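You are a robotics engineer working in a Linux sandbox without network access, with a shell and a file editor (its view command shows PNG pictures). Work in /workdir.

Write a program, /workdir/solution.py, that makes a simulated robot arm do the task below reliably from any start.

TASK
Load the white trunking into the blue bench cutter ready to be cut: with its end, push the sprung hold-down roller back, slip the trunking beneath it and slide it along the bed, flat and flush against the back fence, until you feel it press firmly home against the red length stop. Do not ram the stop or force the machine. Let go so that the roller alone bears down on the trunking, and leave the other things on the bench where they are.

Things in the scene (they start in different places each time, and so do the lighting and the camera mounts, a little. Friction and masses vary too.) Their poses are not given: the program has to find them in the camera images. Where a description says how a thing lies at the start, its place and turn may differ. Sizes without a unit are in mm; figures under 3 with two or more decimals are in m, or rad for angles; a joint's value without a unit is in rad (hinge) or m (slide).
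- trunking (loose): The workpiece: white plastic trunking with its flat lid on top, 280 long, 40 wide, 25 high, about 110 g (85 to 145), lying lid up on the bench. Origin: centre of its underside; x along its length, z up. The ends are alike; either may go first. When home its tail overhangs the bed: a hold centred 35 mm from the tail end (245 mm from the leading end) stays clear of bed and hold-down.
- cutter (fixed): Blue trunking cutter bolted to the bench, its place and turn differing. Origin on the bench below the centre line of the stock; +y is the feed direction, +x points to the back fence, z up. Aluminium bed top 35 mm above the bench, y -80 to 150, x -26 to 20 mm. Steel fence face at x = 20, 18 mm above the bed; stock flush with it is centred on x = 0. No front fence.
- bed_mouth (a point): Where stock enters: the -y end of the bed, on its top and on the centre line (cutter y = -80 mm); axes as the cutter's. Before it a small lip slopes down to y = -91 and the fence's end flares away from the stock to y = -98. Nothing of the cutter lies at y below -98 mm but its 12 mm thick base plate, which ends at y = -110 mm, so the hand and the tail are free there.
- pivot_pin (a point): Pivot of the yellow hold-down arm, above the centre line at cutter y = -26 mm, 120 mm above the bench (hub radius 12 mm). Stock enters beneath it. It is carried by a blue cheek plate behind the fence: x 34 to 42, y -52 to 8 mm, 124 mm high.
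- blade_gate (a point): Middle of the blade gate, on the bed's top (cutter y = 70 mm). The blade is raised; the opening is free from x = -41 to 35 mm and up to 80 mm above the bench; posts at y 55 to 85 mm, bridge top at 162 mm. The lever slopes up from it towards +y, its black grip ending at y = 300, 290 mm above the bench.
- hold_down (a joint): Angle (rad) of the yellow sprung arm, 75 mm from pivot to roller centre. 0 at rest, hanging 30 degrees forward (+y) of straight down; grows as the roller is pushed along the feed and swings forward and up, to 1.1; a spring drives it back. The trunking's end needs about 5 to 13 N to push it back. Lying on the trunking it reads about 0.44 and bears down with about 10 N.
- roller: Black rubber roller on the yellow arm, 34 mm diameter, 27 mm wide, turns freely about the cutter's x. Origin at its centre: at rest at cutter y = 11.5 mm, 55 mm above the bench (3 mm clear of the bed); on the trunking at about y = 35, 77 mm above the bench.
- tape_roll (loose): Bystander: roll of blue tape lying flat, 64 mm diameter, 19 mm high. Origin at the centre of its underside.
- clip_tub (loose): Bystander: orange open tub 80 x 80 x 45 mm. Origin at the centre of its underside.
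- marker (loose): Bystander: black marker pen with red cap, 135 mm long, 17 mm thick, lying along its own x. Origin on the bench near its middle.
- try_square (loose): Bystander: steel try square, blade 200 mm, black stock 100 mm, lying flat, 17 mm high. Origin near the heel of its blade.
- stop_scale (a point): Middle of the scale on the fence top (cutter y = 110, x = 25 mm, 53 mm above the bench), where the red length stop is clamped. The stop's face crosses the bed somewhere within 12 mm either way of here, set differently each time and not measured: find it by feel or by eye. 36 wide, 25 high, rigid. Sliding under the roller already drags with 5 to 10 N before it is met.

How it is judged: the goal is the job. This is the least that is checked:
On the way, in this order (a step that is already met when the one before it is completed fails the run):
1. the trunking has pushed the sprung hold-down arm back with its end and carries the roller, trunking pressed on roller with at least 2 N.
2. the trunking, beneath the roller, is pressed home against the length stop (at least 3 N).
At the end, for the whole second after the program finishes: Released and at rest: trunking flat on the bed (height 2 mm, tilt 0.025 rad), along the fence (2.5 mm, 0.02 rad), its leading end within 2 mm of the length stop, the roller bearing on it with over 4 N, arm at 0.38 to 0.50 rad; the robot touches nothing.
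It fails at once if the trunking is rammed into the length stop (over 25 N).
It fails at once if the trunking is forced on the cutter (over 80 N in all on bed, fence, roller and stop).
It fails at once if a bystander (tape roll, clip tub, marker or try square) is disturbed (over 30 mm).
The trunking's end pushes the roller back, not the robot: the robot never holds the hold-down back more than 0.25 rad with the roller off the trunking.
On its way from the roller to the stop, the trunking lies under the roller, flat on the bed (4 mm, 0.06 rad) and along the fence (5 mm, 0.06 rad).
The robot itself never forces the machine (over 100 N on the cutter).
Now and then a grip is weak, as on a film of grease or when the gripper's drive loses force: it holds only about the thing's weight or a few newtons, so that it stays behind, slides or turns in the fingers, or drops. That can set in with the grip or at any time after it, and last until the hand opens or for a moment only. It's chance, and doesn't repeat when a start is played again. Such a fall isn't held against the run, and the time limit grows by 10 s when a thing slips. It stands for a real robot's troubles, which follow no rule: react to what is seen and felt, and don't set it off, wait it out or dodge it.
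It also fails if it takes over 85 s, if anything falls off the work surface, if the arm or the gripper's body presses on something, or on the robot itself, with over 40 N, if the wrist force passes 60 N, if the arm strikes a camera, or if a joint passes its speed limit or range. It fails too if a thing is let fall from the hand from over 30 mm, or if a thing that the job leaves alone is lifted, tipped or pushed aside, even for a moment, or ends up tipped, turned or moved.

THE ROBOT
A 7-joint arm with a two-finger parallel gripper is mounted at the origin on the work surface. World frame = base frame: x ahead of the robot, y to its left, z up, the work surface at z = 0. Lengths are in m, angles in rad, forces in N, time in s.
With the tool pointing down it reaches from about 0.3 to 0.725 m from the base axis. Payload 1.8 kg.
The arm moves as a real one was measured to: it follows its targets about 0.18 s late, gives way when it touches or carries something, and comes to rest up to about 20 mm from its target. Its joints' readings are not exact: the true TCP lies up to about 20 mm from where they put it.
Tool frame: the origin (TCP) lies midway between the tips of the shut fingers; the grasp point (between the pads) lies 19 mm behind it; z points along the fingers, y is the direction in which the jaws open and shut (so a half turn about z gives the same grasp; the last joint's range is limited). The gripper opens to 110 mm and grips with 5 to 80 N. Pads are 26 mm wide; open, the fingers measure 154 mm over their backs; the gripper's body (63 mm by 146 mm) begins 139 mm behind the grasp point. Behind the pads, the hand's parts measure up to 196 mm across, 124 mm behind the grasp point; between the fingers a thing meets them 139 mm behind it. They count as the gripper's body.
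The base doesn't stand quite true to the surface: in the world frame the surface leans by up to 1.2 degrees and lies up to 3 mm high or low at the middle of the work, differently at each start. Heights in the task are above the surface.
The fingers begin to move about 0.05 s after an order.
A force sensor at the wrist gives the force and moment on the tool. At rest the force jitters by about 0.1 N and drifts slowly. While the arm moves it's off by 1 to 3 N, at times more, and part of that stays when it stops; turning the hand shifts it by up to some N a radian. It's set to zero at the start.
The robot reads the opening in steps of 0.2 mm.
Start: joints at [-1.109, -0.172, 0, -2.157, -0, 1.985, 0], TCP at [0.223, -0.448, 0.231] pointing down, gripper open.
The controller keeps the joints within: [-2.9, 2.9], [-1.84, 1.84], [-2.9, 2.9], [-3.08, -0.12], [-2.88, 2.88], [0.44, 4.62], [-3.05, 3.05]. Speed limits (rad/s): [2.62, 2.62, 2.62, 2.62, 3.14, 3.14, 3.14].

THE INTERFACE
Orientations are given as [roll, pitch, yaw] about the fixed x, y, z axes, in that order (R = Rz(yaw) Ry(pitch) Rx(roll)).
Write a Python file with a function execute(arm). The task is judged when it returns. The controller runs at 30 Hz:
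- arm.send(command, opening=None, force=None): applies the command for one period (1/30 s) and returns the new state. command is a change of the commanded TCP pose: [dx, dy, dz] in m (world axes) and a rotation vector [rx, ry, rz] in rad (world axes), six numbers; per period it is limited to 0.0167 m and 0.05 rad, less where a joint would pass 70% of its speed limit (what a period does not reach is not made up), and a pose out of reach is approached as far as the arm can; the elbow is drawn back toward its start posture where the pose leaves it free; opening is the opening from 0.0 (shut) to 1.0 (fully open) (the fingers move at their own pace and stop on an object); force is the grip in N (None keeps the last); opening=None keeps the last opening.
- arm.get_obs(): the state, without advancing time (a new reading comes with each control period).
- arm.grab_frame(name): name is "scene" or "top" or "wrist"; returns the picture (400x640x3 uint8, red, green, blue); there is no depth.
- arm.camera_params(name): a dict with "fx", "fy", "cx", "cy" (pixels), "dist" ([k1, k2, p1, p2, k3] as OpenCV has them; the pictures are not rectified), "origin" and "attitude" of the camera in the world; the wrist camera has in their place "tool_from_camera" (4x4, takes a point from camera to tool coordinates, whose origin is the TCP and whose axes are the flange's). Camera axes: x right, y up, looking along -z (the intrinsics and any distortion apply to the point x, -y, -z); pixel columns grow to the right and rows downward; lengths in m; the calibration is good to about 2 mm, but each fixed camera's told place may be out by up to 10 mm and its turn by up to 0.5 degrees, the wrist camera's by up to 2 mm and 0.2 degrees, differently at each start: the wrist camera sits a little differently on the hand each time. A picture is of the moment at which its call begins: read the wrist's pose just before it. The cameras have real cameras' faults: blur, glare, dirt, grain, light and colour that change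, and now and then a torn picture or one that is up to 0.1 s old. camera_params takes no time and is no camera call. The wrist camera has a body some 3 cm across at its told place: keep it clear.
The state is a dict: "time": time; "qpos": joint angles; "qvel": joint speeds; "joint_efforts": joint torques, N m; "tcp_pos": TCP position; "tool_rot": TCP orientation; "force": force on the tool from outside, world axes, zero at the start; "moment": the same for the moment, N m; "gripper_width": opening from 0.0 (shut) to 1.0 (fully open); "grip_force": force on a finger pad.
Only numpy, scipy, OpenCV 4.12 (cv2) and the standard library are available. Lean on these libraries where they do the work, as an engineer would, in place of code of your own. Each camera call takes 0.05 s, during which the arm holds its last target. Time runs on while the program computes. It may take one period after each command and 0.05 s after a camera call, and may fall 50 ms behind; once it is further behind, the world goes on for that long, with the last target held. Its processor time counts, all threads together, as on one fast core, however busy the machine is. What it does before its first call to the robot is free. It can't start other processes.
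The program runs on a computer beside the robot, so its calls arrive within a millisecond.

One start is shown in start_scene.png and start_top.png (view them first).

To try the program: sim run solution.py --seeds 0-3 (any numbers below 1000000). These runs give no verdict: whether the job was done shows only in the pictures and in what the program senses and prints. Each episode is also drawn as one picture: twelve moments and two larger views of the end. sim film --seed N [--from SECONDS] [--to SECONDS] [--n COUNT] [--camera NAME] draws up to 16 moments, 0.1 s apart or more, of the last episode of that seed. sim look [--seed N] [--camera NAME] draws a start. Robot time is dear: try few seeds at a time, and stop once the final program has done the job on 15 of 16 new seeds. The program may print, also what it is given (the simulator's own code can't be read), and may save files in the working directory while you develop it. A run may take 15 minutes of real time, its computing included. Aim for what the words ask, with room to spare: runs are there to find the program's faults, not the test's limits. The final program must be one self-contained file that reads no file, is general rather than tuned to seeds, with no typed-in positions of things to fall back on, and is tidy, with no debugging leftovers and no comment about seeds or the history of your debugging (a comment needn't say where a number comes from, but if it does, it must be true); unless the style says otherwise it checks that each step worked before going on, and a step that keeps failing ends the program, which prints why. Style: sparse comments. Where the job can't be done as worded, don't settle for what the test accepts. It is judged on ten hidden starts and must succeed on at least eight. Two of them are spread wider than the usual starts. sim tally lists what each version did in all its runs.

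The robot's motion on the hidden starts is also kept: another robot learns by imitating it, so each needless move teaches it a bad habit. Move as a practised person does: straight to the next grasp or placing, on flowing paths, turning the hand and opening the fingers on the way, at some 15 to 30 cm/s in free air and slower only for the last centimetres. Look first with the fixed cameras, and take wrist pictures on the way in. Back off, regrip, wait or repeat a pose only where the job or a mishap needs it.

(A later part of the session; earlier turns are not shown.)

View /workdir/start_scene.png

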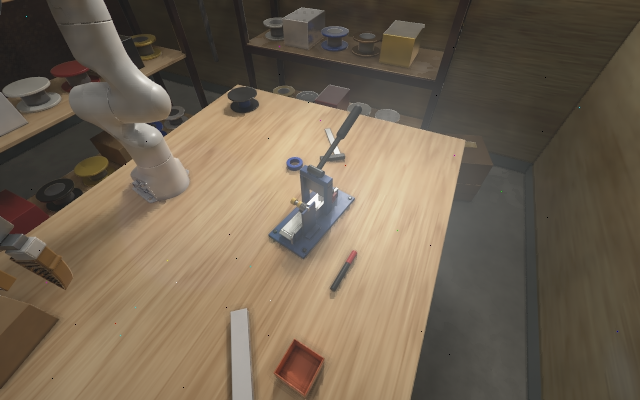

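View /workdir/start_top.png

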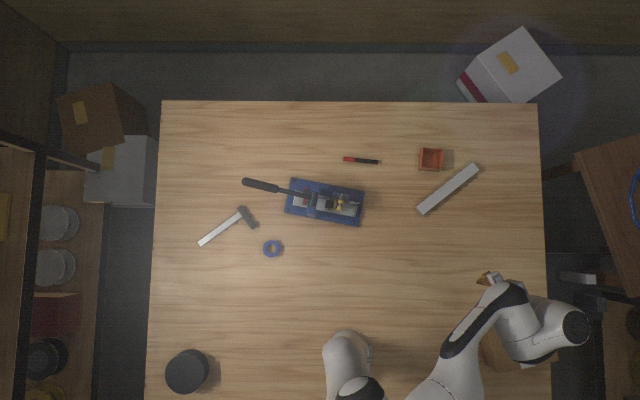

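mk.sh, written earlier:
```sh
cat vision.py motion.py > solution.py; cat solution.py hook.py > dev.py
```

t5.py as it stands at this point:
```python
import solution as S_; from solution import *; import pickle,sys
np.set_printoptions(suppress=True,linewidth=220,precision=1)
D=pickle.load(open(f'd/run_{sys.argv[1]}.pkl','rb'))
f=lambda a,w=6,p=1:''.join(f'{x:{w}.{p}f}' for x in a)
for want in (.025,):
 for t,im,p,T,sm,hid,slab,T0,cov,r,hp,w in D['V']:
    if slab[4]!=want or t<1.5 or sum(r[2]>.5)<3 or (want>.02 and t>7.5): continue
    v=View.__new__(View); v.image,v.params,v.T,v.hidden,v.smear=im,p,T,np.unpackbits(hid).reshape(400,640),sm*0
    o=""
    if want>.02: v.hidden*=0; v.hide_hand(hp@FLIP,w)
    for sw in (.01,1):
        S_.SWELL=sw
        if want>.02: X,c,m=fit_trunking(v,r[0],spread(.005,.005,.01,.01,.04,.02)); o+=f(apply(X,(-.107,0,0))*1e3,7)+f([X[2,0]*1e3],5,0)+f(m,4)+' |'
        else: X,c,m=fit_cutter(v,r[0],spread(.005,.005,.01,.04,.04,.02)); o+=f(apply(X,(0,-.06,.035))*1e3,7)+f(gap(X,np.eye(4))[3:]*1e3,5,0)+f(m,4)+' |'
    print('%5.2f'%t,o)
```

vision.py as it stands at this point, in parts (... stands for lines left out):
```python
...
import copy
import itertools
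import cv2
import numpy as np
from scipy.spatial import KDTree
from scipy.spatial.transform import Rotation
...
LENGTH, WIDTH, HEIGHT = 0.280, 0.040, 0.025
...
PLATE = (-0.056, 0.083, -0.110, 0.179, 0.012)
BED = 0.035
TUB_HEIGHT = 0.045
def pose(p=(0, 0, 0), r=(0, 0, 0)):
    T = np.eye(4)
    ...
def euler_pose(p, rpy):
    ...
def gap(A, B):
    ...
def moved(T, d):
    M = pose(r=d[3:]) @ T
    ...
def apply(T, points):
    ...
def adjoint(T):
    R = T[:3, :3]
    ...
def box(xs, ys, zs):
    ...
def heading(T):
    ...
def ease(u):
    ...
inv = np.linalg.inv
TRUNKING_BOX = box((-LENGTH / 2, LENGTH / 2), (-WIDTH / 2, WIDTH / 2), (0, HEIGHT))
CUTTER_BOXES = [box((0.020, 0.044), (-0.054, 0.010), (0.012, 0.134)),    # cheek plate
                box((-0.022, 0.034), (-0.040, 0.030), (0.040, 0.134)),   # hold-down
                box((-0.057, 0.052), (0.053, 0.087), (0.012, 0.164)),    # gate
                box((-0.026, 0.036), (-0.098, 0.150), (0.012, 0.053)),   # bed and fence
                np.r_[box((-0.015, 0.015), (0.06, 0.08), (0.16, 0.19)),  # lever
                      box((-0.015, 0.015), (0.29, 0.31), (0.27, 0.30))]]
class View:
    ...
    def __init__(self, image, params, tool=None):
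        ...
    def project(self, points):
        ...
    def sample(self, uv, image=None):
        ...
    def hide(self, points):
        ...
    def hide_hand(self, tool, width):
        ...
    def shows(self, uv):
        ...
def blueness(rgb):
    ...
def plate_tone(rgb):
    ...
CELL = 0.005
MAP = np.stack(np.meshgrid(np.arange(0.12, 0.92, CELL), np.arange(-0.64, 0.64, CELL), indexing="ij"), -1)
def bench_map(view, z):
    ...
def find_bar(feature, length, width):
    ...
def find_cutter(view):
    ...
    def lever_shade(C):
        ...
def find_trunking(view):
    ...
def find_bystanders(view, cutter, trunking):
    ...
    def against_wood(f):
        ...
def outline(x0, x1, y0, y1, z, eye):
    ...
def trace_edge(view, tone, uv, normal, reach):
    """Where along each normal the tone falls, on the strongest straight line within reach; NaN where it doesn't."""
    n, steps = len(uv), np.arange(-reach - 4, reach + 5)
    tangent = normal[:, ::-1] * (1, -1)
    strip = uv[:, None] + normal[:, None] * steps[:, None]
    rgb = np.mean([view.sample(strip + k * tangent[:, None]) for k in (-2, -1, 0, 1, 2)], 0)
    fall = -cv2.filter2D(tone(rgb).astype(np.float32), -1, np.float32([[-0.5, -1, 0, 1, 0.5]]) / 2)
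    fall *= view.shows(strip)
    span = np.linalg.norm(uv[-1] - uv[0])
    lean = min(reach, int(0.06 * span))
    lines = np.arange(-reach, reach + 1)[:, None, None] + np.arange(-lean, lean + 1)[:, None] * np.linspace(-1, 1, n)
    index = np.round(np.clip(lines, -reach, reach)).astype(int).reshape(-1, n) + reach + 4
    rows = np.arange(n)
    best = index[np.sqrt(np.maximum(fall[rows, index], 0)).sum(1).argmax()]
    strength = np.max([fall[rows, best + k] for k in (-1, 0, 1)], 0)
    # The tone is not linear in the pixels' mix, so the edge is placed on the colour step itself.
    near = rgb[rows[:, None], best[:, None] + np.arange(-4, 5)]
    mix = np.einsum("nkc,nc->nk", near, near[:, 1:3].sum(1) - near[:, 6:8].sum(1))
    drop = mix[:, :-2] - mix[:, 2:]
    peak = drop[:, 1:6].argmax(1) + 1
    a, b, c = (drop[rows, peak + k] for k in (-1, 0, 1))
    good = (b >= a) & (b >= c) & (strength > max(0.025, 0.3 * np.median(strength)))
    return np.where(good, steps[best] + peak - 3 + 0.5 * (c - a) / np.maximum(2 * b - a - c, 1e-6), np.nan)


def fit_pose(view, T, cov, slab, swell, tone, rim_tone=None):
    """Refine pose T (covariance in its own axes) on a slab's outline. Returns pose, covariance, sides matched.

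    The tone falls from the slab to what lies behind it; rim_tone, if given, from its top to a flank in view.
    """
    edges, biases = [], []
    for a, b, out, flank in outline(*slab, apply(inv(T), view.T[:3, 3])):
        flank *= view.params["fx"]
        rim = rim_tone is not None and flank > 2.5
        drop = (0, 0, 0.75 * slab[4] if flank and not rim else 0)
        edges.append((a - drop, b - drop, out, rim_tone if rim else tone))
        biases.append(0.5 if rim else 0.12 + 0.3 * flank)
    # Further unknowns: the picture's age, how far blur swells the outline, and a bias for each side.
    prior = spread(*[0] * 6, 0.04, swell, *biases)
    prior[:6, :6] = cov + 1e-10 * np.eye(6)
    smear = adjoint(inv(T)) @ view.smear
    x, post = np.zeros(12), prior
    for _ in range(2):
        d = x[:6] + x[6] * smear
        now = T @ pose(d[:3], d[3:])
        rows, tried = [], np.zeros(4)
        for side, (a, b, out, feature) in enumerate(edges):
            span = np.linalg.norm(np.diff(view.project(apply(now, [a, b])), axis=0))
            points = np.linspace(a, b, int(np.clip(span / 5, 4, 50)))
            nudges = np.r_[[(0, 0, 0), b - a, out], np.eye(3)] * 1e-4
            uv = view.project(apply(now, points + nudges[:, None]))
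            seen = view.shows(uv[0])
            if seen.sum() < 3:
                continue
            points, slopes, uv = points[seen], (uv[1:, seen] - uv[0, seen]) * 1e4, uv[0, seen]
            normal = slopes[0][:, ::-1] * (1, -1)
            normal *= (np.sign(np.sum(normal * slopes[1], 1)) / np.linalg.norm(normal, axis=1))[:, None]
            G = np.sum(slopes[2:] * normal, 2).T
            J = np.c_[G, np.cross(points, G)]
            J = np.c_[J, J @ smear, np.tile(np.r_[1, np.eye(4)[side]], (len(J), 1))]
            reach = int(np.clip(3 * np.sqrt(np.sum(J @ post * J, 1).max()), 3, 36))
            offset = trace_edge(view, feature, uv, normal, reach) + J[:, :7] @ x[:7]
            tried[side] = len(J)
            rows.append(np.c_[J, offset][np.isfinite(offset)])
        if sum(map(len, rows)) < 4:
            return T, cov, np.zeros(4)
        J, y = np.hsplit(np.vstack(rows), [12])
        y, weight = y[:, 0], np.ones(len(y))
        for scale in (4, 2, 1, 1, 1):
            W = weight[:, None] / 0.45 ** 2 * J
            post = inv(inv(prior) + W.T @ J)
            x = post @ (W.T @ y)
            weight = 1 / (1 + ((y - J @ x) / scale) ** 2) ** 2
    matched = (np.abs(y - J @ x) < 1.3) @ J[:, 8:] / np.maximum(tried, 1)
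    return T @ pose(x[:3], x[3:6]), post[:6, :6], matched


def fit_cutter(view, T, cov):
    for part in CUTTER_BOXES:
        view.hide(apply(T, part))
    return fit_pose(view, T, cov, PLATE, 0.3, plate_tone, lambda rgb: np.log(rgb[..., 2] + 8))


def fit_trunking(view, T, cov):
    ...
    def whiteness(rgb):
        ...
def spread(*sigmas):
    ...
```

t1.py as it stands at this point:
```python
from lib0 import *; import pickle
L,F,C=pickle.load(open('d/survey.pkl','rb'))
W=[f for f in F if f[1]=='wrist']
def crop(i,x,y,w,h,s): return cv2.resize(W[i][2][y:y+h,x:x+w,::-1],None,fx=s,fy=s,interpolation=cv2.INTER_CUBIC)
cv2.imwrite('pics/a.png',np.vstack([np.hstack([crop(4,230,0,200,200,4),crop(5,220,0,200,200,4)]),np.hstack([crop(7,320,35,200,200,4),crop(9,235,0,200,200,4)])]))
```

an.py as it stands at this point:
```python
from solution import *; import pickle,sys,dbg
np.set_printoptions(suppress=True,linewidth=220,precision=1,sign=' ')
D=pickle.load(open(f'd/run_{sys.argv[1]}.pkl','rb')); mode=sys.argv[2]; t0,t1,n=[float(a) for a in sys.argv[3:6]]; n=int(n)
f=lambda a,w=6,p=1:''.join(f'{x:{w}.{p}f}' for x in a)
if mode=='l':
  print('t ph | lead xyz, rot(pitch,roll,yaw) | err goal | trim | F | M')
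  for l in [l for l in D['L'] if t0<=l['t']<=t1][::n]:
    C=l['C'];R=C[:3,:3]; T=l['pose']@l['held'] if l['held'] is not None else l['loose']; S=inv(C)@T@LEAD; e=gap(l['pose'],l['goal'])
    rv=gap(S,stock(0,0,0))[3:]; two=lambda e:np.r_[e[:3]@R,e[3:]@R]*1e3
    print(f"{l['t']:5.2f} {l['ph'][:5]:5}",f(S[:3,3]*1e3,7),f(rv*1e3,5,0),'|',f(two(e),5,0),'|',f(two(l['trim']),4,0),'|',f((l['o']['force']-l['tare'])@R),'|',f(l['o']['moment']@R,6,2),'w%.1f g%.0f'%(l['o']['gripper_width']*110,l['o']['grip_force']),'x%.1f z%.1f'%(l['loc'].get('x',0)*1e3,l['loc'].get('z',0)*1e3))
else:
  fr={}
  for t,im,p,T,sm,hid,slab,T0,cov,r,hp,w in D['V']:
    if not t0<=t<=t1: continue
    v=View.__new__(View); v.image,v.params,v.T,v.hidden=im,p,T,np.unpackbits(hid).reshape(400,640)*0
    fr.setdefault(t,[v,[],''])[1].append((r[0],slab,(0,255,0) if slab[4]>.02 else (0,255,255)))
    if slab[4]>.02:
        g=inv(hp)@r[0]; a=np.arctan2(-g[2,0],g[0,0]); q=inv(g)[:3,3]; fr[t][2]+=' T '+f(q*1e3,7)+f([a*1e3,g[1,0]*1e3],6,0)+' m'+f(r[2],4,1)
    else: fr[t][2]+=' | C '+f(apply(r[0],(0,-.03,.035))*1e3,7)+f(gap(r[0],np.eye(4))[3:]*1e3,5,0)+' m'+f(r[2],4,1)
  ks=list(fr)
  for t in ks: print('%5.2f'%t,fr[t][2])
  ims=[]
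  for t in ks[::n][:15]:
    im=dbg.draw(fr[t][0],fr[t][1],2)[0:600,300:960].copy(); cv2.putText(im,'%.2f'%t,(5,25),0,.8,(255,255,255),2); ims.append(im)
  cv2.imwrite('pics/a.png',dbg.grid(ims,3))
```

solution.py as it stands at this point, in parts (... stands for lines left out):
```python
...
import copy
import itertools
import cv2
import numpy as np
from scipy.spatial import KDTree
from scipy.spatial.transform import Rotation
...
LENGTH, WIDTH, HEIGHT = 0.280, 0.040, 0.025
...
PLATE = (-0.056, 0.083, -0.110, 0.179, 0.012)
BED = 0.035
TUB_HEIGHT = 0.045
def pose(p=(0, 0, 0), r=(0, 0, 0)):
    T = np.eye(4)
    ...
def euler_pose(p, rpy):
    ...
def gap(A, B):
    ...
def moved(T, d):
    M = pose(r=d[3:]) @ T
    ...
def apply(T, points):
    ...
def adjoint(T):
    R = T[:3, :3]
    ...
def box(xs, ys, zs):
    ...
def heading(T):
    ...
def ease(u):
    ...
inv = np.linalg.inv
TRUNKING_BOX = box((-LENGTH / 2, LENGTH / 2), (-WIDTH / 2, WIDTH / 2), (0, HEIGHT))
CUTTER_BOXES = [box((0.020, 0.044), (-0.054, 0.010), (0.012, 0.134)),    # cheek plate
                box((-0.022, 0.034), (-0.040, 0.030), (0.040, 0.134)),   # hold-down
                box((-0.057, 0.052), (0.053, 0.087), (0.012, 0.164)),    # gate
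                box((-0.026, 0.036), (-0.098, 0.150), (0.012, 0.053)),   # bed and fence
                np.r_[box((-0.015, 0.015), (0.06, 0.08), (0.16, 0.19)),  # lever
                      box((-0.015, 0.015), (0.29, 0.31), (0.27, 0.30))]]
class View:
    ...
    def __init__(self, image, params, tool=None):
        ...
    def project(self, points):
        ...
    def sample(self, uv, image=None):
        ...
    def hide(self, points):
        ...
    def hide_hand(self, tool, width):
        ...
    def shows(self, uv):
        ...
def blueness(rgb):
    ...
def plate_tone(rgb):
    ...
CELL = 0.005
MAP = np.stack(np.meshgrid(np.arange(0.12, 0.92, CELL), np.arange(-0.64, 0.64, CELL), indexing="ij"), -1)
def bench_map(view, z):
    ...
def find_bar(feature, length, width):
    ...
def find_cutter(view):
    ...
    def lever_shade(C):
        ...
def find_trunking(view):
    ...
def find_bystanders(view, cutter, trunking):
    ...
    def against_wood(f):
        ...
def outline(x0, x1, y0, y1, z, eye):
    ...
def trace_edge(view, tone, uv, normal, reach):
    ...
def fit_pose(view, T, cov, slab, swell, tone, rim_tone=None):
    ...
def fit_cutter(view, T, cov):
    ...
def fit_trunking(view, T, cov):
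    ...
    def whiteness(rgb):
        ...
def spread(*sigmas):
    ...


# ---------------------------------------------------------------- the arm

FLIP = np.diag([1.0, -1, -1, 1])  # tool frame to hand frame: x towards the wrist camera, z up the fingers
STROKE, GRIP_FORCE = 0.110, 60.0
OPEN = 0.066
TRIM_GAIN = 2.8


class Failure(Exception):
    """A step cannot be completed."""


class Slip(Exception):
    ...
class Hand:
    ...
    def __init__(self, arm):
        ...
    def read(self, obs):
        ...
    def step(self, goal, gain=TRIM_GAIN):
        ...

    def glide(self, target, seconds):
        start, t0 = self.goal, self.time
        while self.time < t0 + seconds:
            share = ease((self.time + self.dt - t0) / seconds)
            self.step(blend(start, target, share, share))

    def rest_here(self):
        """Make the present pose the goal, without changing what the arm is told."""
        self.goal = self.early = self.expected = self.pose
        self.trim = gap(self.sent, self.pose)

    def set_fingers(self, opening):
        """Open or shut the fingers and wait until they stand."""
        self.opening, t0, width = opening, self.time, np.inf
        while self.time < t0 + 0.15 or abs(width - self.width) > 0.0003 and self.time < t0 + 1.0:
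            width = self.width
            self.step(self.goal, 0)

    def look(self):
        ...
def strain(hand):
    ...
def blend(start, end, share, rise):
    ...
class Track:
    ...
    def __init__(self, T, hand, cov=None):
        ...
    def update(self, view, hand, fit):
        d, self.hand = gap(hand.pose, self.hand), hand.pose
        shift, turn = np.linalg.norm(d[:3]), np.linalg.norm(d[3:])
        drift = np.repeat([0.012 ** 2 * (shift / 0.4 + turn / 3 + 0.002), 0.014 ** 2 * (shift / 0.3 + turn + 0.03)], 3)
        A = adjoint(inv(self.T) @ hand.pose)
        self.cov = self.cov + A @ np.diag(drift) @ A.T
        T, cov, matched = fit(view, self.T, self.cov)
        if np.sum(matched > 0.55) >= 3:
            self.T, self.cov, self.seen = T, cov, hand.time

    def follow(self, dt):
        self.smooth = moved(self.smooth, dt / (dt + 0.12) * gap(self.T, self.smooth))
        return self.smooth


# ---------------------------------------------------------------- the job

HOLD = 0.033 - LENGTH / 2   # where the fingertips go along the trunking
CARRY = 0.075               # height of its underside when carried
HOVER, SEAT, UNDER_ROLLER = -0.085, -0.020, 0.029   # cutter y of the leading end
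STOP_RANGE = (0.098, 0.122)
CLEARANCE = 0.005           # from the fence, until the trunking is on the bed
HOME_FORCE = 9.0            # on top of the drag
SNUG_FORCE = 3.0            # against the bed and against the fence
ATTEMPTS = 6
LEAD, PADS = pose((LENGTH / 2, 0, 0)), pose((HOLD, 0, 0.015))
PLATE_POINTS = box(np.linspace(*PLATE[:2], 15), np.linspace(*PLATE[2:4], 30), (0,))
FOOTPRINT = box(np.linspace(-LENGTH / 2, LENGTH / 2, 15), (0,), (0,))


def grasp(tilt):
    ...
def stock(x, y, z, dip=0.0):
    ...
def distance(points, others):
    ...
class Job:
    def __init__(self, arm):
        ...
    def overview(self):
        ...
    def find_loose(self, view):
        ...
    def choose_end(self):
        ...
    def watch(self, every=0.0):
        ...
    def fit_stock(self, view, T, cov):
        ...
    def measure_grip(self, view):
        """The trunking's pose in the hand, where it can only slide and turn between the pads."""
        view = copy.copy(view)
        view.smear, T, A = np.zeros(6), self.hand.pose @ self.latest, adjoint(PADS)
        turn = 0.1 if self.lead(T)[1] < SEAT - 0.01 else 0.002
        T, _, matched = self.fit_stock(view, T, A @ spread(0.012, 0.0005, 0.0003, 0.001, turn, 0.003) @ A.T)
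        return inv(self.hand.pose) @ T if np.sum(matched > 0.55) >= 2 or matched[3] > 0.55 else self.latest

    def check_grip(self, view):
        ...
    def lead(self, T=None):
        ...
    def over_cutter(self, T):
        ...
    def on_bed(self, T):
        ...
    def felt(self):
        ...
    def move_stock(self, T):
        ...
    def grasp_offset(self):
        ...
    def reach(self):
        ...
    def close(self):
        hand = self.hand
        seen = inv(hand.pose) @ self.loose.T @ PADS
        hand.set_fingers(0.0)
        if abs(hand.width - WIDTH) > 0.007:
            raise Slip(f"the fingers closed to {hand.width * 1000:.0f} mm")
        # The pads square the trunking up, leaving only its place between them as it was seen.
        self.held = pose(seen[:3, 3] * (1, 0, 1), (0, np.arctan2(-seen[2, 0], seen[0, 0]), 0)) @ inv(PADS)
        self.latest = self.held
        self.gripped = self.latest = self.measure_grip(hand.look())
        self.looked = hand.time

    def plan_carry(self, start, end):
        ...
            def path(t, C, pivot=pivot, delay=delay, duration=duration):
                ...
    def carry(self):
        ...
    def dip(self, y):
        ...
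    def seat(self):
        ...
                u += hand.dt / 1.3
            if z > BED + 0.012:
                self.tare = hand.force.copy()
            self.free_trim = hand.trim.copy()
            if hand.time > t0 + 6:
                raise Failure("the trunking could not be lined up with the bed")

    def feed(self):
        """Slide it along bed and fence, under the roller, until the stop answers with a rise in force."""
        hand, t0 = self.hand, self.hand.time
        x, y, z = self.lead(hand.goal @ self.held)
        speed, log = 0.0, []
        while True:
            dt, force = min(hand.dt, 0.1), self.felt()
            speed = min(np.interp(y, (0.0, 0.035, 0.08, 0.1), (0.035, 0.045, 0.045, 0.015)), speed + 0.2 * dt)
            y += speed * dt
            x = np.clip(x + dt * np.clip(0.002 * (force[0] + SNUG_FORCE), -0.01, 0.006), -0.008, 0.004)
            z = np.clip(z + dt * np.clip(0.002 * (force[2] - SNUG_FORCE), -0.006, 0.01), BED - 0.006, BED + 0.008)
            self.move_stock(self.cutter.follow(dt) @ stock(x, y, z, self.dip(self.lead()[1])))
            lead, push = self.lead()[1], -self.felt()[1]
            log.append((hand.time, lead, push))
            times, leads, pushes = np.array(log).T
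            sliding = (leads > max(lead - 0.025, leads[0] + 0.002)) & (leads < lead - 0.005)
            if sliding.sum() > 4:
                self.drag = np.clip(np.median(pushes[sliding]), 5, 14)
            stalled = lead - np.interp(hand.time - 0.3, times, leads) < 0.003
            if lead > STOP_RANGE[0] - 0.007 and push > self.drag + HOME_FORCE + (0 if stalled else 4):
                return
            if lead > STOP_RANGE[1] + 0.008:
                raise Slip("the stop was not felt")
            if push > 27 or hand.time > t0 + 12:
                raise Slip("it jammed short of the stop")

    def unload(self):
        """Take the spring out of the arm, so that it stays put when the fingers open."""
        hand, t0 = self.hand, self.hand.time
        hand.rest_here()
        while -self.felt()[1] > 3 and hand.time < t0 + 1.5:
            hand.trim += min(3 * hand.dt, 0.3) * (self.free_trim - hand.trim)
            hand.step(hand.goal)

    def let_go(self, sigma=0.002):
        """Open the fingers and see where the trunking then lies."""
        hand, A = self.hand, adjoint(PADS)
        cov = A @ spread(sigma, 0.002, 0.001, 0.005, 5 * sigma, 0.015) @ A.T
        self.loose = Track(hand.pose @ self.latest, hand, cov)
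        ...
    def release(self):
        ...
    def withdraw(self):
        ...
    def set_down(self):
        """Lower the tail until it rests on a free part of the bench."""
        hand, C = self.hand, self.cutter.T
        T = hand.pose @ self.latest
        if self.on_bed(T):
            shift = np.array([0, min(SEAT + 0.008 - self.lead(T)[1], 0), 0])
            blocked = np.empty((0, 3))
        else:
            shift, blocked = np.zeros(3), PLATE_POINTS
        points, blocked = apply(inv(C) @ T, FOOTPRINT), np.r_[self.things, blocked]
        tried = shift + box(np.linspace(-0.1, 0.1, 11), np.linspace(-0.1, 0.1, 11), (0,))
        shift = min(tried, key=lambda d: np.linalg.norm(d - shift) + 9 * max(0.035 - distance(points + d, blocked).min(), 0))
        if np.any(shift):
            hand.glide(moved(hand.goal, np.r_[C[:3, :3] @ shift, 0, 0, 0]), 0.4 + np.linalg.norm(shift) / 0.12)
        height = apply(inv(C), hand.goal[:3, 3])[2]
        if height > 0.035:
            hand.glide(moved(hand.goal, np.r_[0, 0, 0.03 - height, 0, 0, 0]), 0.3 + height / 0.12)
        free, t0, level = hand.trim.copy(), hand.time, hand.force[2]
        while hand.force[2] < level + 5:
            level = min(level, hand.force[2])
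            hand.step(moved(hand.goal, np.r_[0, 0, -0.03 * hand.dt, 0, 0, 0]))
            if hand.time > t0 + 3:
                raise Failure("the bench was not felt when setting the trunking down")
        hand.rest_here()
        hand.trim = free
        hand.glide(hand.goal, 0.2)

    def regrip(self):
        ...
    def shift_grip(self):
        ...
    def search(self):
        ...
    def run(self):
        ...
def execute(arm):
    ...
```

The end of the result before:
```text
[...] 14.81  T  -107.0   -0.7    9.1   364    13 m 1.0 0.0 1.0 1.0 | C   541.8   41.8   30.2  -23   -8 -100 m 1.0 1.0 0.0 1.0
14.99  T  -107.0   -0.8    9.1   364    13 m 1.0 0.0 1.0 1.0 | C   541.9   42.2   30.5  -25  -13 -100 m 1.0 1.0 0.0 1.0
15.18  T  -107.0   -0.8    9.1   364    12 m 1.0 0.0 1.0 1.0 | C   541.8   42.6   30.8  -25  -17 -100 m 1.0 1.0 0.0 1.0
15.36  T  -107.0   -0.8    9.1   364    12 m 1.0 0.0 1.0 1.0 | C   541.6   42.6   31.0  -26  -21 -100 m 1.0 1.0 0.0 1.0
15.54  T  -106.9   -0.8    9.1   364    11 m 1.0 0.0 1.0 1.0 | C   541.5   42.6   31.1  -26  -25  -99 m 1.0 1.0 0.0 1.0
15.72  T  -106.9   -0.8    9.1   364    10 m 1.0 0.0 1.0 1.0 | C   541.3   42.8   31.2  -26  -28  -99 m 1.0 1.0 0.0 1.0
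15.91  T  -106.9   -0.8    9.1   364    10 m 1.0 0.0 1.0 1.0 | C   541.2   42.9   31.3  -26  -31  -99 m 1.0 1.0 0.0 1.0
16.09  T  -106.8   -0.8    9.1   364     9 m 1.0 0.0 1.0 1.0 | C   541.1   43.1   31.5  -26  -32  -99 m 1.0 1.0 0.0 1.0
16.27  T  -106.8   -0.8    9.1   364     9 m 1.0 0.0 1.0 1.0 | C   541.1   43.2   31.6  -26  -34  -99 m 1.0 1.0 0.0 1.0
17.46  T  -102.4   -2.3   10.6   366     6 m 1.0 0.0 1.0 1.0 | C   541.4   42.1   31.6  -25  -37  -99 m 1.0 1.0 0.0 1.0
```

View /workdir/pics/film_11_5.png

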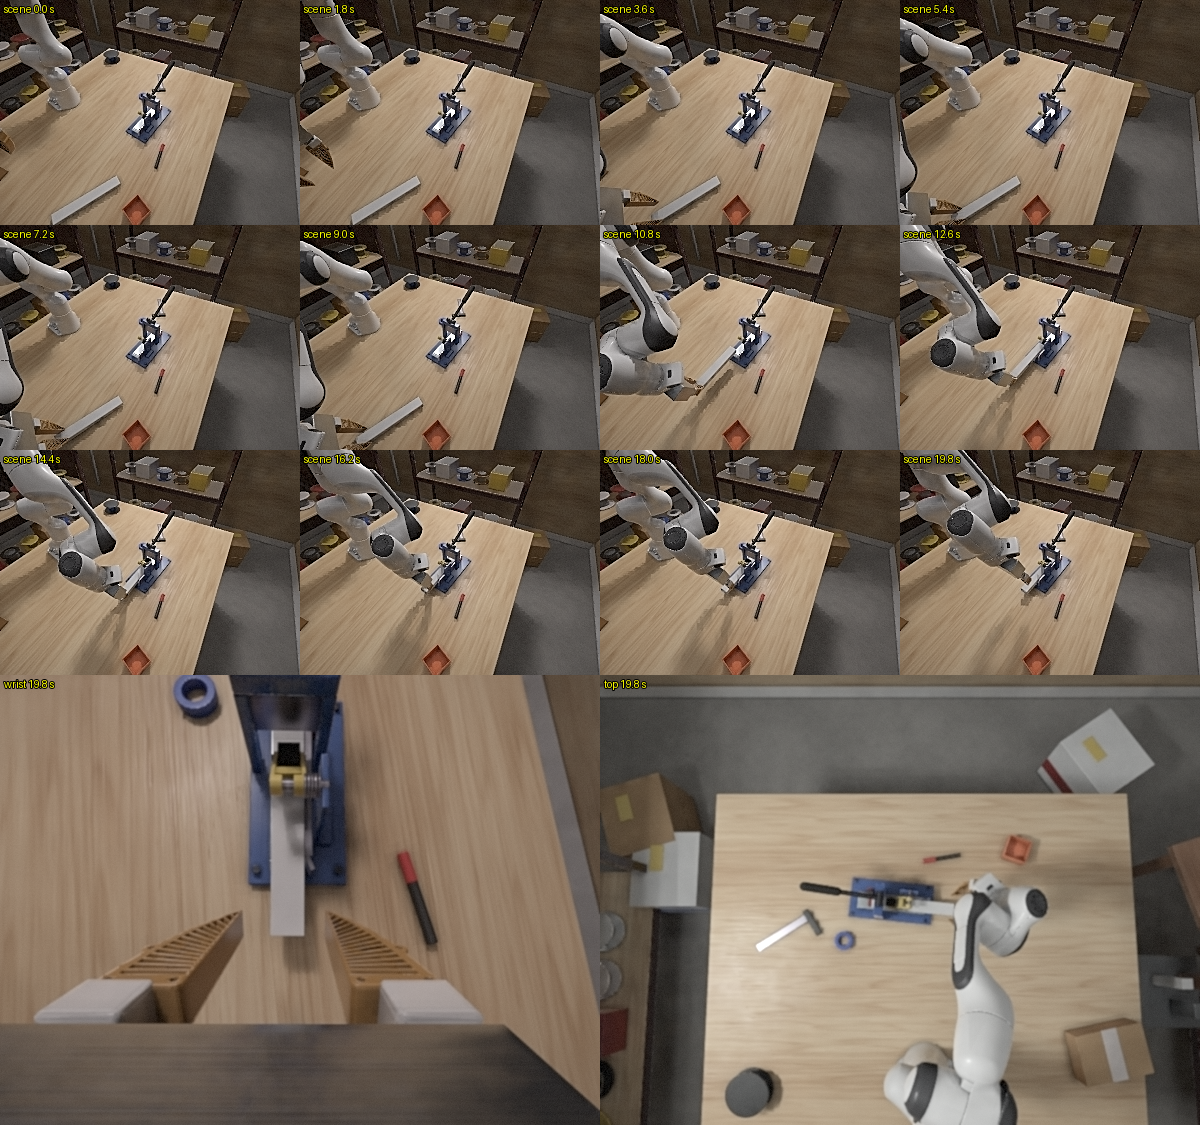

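```bash
cd /workdir; cat > t6.py <<'E'
import solution as S_; from solution import *; import pickle,sys,dbg
np.set_printoptions(suppress=True,linewidth=220,precision=1)
f=lambda a,w=6,p=1:''.join(f'{x:{w}.{p}f}' for x in a)
src=open('vision.py').read()
A={}; exec(src,A); B={}
exec(src.replace("steps[best] + peak - 3 + 0.5 * (c - a) / np.maximum(2 * b - a - c, 1e-6)","steps[best] + cen(drop,peak)")+'''
def cen(drop,peak):
    k=np.arange(7)-3.; c=peak-3.
    for _ in range(3):
        w=np.maximum(drop,0)*np.clip(2.3-abs(k-c[:,None]),0,1)+1e-9; c=(w*k).sum(1)/w.sum(1)
    return c
''',B)
D=pickle.load(open(f'd/run_537_579.pkl','rb')); ims=[]
for t,im,p,T,sm,hid,slab,T0,cov,r,hp,w in D['V']:
    if slab[4]>.02 or t<10.5 or sum(r[2]>.5)<3: continue
    o=''
    for M in (A,B):
        v=M['View'].__new__(M['View']); v.image,v.params,v.T,v.hidden,v.smear=im,p,T,np.unpackbits(hid).reshape(400,640),sm*0
        X,c,m=M['fit_cutter'](v,r[0],spread(.005,.005,.01,.04,.04,.02)); o+=f(apply(X,(0,-.1,.035))*1e3,7)+f(gap(X,np.eye(4))[3:]*1e3,5,0)+' |'
    print('%5.2f'%t,o, f(np.sqrt(np.diag(c))[3:]*1e3))
    if any(abs(t-x)<.05 for x in(11.14,12.61,13.71,15.54)): ims.append(dbg.draw(v,[(X,PLATE,(0,255,255))],5)[0:950,1150:1950]); 
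cv2.imwrite('pics/a.png',dbg.grid(ims,2))
E
python3 t6.py
```

View /workdir/pics/a.png

```text
10.59   529.3  -34.5   24.5  -23    2  -95 |  529.5  -34.7   24.8  -24    3  -94 |   28.7  10.9   8.9
10.78   530.1  -34.8   27.0  -30    2  -97 |  530.1  -34.9   27.2  -28    3  -96 |   21.4  10.4   5.7
10.96   530.0  -35.7   28.8  -31   -3  -97 |  529.9  -36.2   29.3  -30   -4  -95 |   18.5  14.9   4.7
11.14   529.5  -35.1   28.2  -21  -14 -100 |  529.4  -35.5   28.6  -19  -15  -99 |   19.0  15.0   4.9
11.32   530.4  -34.7   28.0  -20    3  -95 |  530.5  -34.9   28.3  -19    4  -94 |   21.0  10.7   5.7
11.51   530.5  -34.1   29.1  -27    2  -94 |  530.8  -34.2   29.2  -26    5  -93 |   21.6  10.8   6.1
11.69   531.0  -33.1   28.0   -6    0  -88 |  531.2  -33.3   28.3   -6    5  -87 |   20.5  11.3   5.9
11.88   531.8  -33.0   29.1    4    6  -88 |  531.8  -33.1   29.2    7    4  -87 |   16.8  10.7   4.7
12.06   531.7  -32.1   28.9    0   -2  -88 |  532.5  -31.7   27.6   13    4  -85 |   15.1  10.6   4.2
12.24   532.5  -31.9   27.8   13    6  -88 |  532.5  -32.0   28.0   15    6  -88 |   13.6   9.3   3.7
12.43   532.3  -31.9   29.3  -14    7  -92 |  533.1  -31.9   28.4   11   16  -85 |   13.6   9.3   3.7
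12.61   532.9  -31.6   28.1   -3    8  -88 |  533.0  -31.6   28.2    0    8  -88 |   12.7   9.2   3.5
12.79   533.3  -31.2   27.9   -1   10  -89 |  533.4  -31.2   28.0    1   11  -88 |   12.2   9.0   3.3
12.97   533.5  -30.4   27.8   -0   12  -90 |  533.6  -30.4   27.8    2   12  -90 |   12.7   9.1   3.5
13.16   533.4  -29.9   27.7    1   10  -89 |  533.6  -30.0   27.8    3   13  -89 |   12.5   9.0   3.4
13.34   533.4  -29.9   27.6   -1    9  -89 |  533.6  -30.0   27.7    2   11  -88 |   12.2   9.0   3.3
13.53   533.6  -29.6   28.5   -9    5  -89 |  533.6  -29.6   28.6  -10    5  -90 |   11.6   8.4   3.2
13.71   533.6  -29.4   28.3   -9    5  -94 |  533.7  -29.4   28.4  -12    5  -94 |   11.3   8.8   3.0
13.89   533.4  -29.1   29.6  -24    2  -95 |  533.5  -29.1   29.8  -29    2  -96 |    9.6   7.8   2.6
14.07   533.7  -28.6   29.1  -16   -0  -95 |  533.7  -29.0   29.9  -13    3  -94 |    8.5   8.3   2.3
14.26   533.4  -28.8   29.9  -21   -8  -98 |  533.5  -28.9   30.0  -23   -9  -99 |    7.6   8.6   2.0
14.44   533.7  -29.3   31.1  -32  -10 -101 |  534.2  -29.8   31.4  -18    0  -97 |    6.9  10.2   1.7
14.62   533.4  -29.4   31.6  -31  -30 -101 |  533.5  -29.5   31.9  -33  -29 -101 |    6.6  13.4   1.6
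14.81   534.0  -27.1   32.1  -30  -30 -101 |  533.9  -27.0   32.5  -33  -31 -101 |    6.4  14.6   1.5
14.99   534.0  -27.0   32.4  -30  -35 -101 |  534.1  -27.1   32.8  -32  -32 -101 |    6.2  16.2   1.4
15.18   534.0  -27.0   32.7  -29  -35 -101 |  534.1  -27.0   33.1  -30  -35 -101 |    6.1  17.4   1.5
15.36   533.6  -26.9   32.8  -30  -45 -100 |  533.7  -26.9   33.2  -32  -43 -101 |    6.0  17.7   1.4
15.54   533.3  -27.0   33.0  -30  -56 -100 |  533.4  -27.0   33.3  -32  -53 -100 |    6.0  18.3   1.4
15.72   533.7  -26.8   33.0  -27  -42 -100 |  533.5  -26.8   33.3  -29  -48 -100 |    6.0  18.5   1.4
15.91   533.6  -26.6   33.1  -28  -47  -99 |  533.7  -26.6   33.5  -30  -45 -100 |    6.1  18.9   1.5
16.09   533.7  -26.5   33.3  -28  -44  -99 |  533.8  -26.5   33.7  -30  -42  -99 |    6.1  19.1   1.5
16.27   533.8  -26.4   33.4  -27  -42  -99 |  533.8  -26.3   33.8  -29  -42  -99 |    6.0  19.4   1.5
17.46   533.3  -27.9   33.0  -23  -66  -99 |  533.5  -28.0   33.3  -23  -61  -99 |    6.8  22.1   1.5
```

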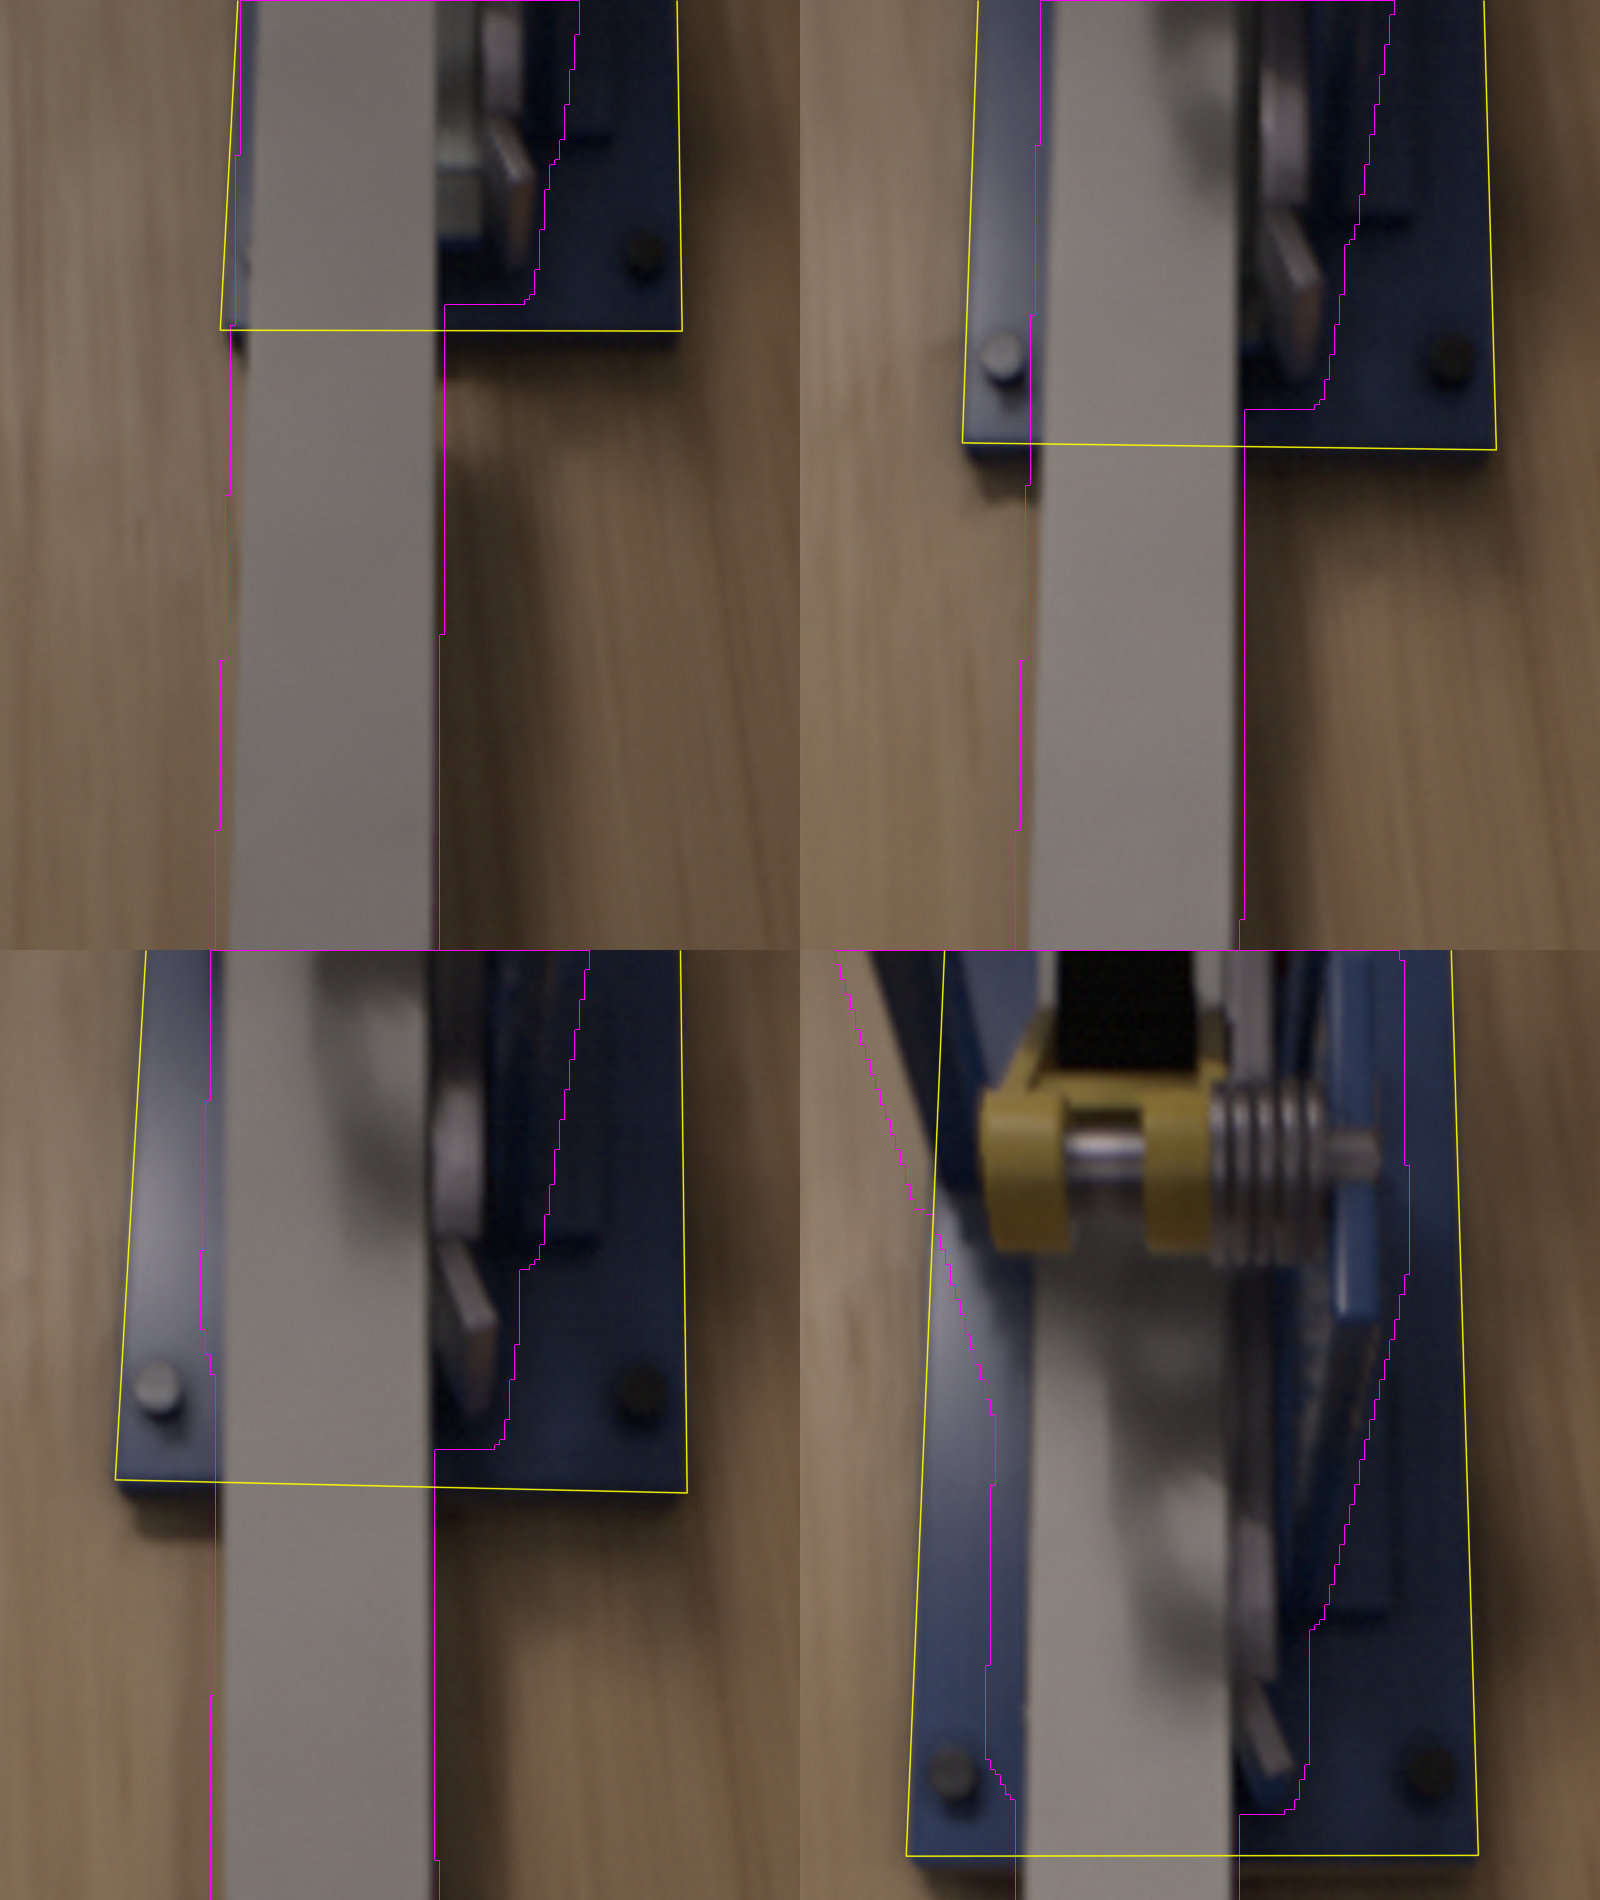

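```bash
cd /workdir; python3 - <<'E'
s=open('vision.py').read()
s=s.replace('''"""Where along each normal the tone falls, on the strongest straight line within reach; NaN where it doesn't."""''','''"""Offset and error, in pixels, of the strongest straight fall in tone along each normal; NaN where there is none."""''')
a=s.index("    mix = np.einsum"); b=s.index("def fit_pose")
s=s[:a]+'''    step = near[:, 1:3].sum(1) - near[:, 6:8].sum(1)
    mix = np.einsum("nkc,nc->nk", near, step)
    drop = mix[:, :-2] - mix[:, 2:]
    peak = drop[:, 1:6].argmax(1) + 1
    a, b, c = (drop[rows, peak + k] for k in (-1, 0, 1))
    good = (b >= a) & (b >= c) & (strength > max(0.025, 0.3 * np.median(strength)))
    offset = steps[best] + peak - 3 + 0.5 * (c - a) / np.maximum(2 * b - a - c, 1e-6)
    # Steps in hue alone are much less sharp than steps in brightness.
    hue_share = step.var(1) / (np.mean(step ** 2, 1) + 1e-6)
    return np.where(good, offset, np.nan), 0.4 + 2.5 * hue_share


'''+s[b:]
s=s.replace('''            offset = trace_edge(view, feature, uv, normal, reach) + J[:, :7] @ x[:7]
''','''            offset, error = trace_edge(view, feature, uv, normal, reach)
''').replace("np.c_[J, offset][np.isfinite(offset)]","np.c_[J, offset + J[:, :7] @ x[:7], error][np.isfinite(offset)]")
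s=s.replace('''        J, y = np.hsplit(np.vstack(rows), [12])
        y, weight = y[:, 0], np.ones(len(y))
''','''        rows = np.vstack(rows)
        J, y, error, weight = rows[:, :12], rows[:, 12], rows[:, 13], 1.0
''').replace("weight[:, None] / 0.45 ** 2 * J","(weight / error ** 2)[:, None] * J")
open('vision.py','w').write(s)

s=open('motion.py').read()
a=s.index("        d, self.hand = gap("); b=s.index("    def follow")
s=s[:a]+'''        d = gap(hand.pose, self.hand)
        way = np.linalg.norm(d[:3]) + 0.2 * np.linalg.norm(d[3:])
        drift = np.repeat([(0.03 * way) ** 2 + 1e-4 * way + 2e-7, (0.05 * way) ** 2 + 1.5e-4 * way + 3e-7], 3)
        A = adjoint(inv(self.T) @ hand.pose)
        T, cov, matched = fit(view, self.T, self.cov + A @ np.diag(drift) @ A.T)
        if np.sum(matched > 0.55) >= 3:
            self.T, self.cov, self.hand, self.seen = T, cov, hand.pose, hand.time

'''+s[b:]
s=s.replace("TRIM_GAIN = 2.8","TRIM_GAIN = np.repeat([2.8, 3.5], 3)")
a=s.index("    def rest_here"); b=s.index("    def set_fingers")
s=s[:a]+'''    def halt(self):
        """Make the goal the pose at which the hand is about to come to rest."""
        self.goal = moved(self.pose, 0.12 * self.speed)

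'''+s[b:]
s=s.replace("hand.rest_here()","hand.halt()")
s=s.replace("-0.085, -0.020, 0.029   # cutter y of the leading end","-0.085, -0.040, -0.006, 0.029   # cutter y of the leading end").replace("HOVER, SEAT, UNDER_ROLLER =","HOVER, SEAT, AT_ROLLER, UNDER_ROLLER =")
s=s.replace("HOME_FORCE = 9.0 ","HOME_FORCE = 7.0 ").replace("SNUG_FORCE = 3.0            # against the bed and against the fence","TOE_IN = 0.02               # turn towards the fence, taken up by the soft pads\nSNUG_FORCE = 4.0            # against the fence")
s=s.replace("self.lead(T)[1] < SEAT - 0.01","self.lead(T)[1] < SEAT + 0.01").replace("min(SEAT + 0.008 - self.lead(T)[1], 0)","min(AT_ROLLER - 0.006 - self.lead(T)[1], 0)")
s=s.replace("> 0.007:\n            raise Slip(f","> 0.009:\n            raise Slip(f")
a=s.index("    def feed"); b=s.index("    def unload")
s=s[:a]+'''    def feed(self):
        """Slide it along bed and fence, under the roller, until the stop answers with a rise in force."""
        hand, t0 = self.hand, self.hand.time
        x0, y, _ = self.lead(hand.goal @ self.held)
        side, lift, speed, log = 0.0, 0.0, 0.0, []
        while True:
            dt, force, (x, lead, _) = min(hand.dt, 0.1), self.felt(), self.lead()
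            wanted = np.interp(y, (0.0, 0.035, 0.075, 0.092), (0.033, 0.045, 0.045, 0.018))
            if AT_ROLLER - 0.02 < lead < AT_ROLLER and x < 0.0015:
                wanted = 0.012
            speed += np.clip(wanted - speed, -0.2 * dt, 0.2 * dt)
            y = min(y + speed * dt, lead + 0.2 * speed + 0.008)
            closed = ease((hand.time - t0) / 0.6)
            if closed == 1:
                side = np.clip(side + 0.001 * dt * (force[0] + SNUG_FORCE), -0.003, 0.001)
            lift = np.clip(lift + 0.002 * dt * (force[2] - np.clip(force[2], -1.5, 4.0)), -0.004, 0.008)
            T = stock(x0 + (side - x0) * closed, y, BED + lift, self.dip(lead))
            self.move_stock(self.cutter.follow(dt) @ T @ PADS @ pose(r=(0, 0, -TOE_IN * closed)) @ inv(PADS))

            lead, push = self.lead()[1], -self.felt()[1]
            log.append((hand.time, lead, push))
            times, leads, pushes = np.array(log).T
            sliding = (leads > max(lead - 0.035, leads[0] + 0.002)) & (leads < lead - 0.005)
            if sliding.sum() > 4:
                self.drag = np.clip(np.median(pushes[sliding]), 6, 12)
            stalled = lead - np.interp(hand.time - 0.3, times, leads) < 0.002
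            if lead > STOP_RANGE[0] - 0.007 and push > self.drag + HOME_FORCE + (0 if stalled else 2):
                return
            if lead > STOP_RANGE[1] + 0.008:
                raise Slip("the stop was not felt")
            if push > 27 or hand.time > t0 + 14:
                raise Slip("it jammed short of the stop")

'''+s[b:]
s=s.replace("        hand.halt()\n        while -self.felt()[1] > 3","        hand.halt()\n        while -self.felt()[1] > 2.5")
open('motion.py','w').write(s)
E
sed -i "s/'x%.1f z%.1f'%(l\['loc'\].get('x',0)\*1e3,l\['loc'\].get('z',0)\*1e3)/'s%.1f l%.1f'%(l['loc'].get('side',0)*1e3,l['loc'].get('lift',0)*1e3),'pad',f((inv(C)@T@pose((HOLD,0,0)))[[0,2],3]*1e3)/" an.py
sh mk.sh; sed -i 's/^exec(src.replace/if 0: exec(src.replace/; s/for M in (A,B)/for M in (A,)/' t6.py; python3 t6.py | awk 'NR%2'; sim run dev.py --seeds 0-3
```

```text
10.59   529.5  -34.1   23.9  -18    4  -91 |   36.0  20.6  16.0
10.96   530.2  -35.6   28.6  -27   -1  -96 |   33.6  29.0  13.3
11.32   530.2  -34.7   28.2  -24    1  -97 |   34.9  20.2  14.1
11.69   530.7  -33.2   29.0  -23    1  -94 |   34.8  21.8  14.2
12.06   532.2  -31.8   28.6  -10    3  -89 |   32.6  21.6  12.1
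12.43   532.6  -31.7   28.9   -4   11  -89 |   31.5  22.2  11.4
12.79   533.9  -30.7   27.1    1   14  -88 |   31.1  23.5  10.8
13.16   533.8  -29.6   27.2    6   13  -87 |   31.1  22.4  10.7
13.53   534.4  -29.1   27.1    5   13  -85 |   29.9  21.5   9.9
13.89   534.7  -28.4   27.0    2   13  -89 |   29.8  24.1   9.5
14.26   534.2  -28.4   28.2  -10   -2  -96 |   27.7  25.2   8.4
14.62   534.4  -29.5   31.2  -25   -9 -100 |   22.8  33.8   6.4
14.99   534.7  -27.2   32.2  -29  -19 -100 |   19.2  36.0   5.3
15.36   534.4  -27.1   32.6  -29  -27 -100 |   19.4  36.9   5.4
15.72   534.3  -26.9   32.9  -27  -31 -100 |   20.0  37.0   5.5
16.09   534.2  -26.6   33.1  -27  -35  -99 |   20.6  37.0   5.6
17.46   534.4  -28.0   33.1  -27  -41  -99 |   20.7  37.9   5.6
seed 0: stopped at 20.59 s: the program stopped with an error, or used up its computing time (20.59 s, 0.14 s of it while the program computed)
  peaks (forces smoothed over 0.04 s; joint_speed as a share of its limit): {'wrist_N': 21.16, 'joint_speed': 0.38}
  printed:
    Traceback (most recent call last):
      File "/workdir/dev.py", line 893, in execute
        _p.dump(dict(L=_L,V=[(t,v.image,v.params,v.T,v.smear,np.packbits(v.hidden),*r) for t,v,*r in _V],fin=fin,tub=j.tub),open(name,'wb'))
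        ~~~~~~~^^^^^^^^^^^^^^^^^^^^^^^^^^^^^^^^^^^^^^^^^^^^^^^^^^^^^^^^^^^^^^^^^^^^^^^^^^^^^^^^^^^^^^^^^^^^^^^^^^^^^^^^^^^^^^^^^^^^^^^^^^^^^
    OSError: [Errno 27] File too large
    Gripping the trunking again: it moved in the fingers.
    The trunking is home against the stop.
seed 1: ran (15.39 s, 0.14 s of it while the program computed)
  peaks (forces smoothed over 0.04 s; joint_speed as a share of its limit): {'wrist_N': 7.27, 'joint_speed': 0.59}
  printed:
    Stopped: the trunking could not be lined up with the bed.
    552_742 tilt 0.36 reach@0.3 close@3.9 carry@4.2 seat@7.9
seed 2: stopped at 20.77 s: the program stopped with an error, or used up its computing time (20.77 s, 0.09 s of it while the program computed)
  peaks (forces smoothed over 0.04 s; joint_speed as a share of its limit): {'wrist_N': 22.66, 'joint_speed': 0.43}
  printed:
    Traceback (most recent call last):
      File "/workdir/dev.py", line 893, in execute
        _p.dump(dict(L=_L,V=[(t,v.image,v.params,v.T,v.smear,np.packbits(v.hidden),*r) for t,v,*r in _V],fin=fin,tub=j.tub),open(name,'wb'))
        ~~~~~~~^^^^^^^^^^^^^^^^^^^^^^^^^^^^^^^^^^^^^^^^^^^^^^^^^^^^^^^^^^^^^^^^^^^^^^^^^^^^^^^^^^^^^^^^^^^^^^^^^^^^^^^^^^^^^^^^^^^^^^^^^^^^^
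    OSError: [Errno 27] File too large
    Gripping the trunking again: it left the fingers.
    The trunking is home against the stop.
seed 3: ran (17.67 s, 0.14 s of it while the program computed)
  peaks (forces smoothed over 0.04 s; joint_speed as a share of its limit): {'wrist_N': 19.12, 'joint_speed': 0.56}
  printed:
    The trunking is home against the stop.
    598_514 tilt 0.36 reach@0.3 close@3.1 carry@3.3 seat@6.6 feed@7.9 unload@13.6 let_go@15.1 withdraw@15.4
seed 0 drawn, picture: /workdir/pics/film_15_0.png
seed 1 drawn, picture: /workdir/pics/film_15_1.png
seed 2 drawn, picture: /workdir/pics/film_15_2.png
seed 3 drawn, picture: /workdir/pics/film_15_3.png
4 run
```

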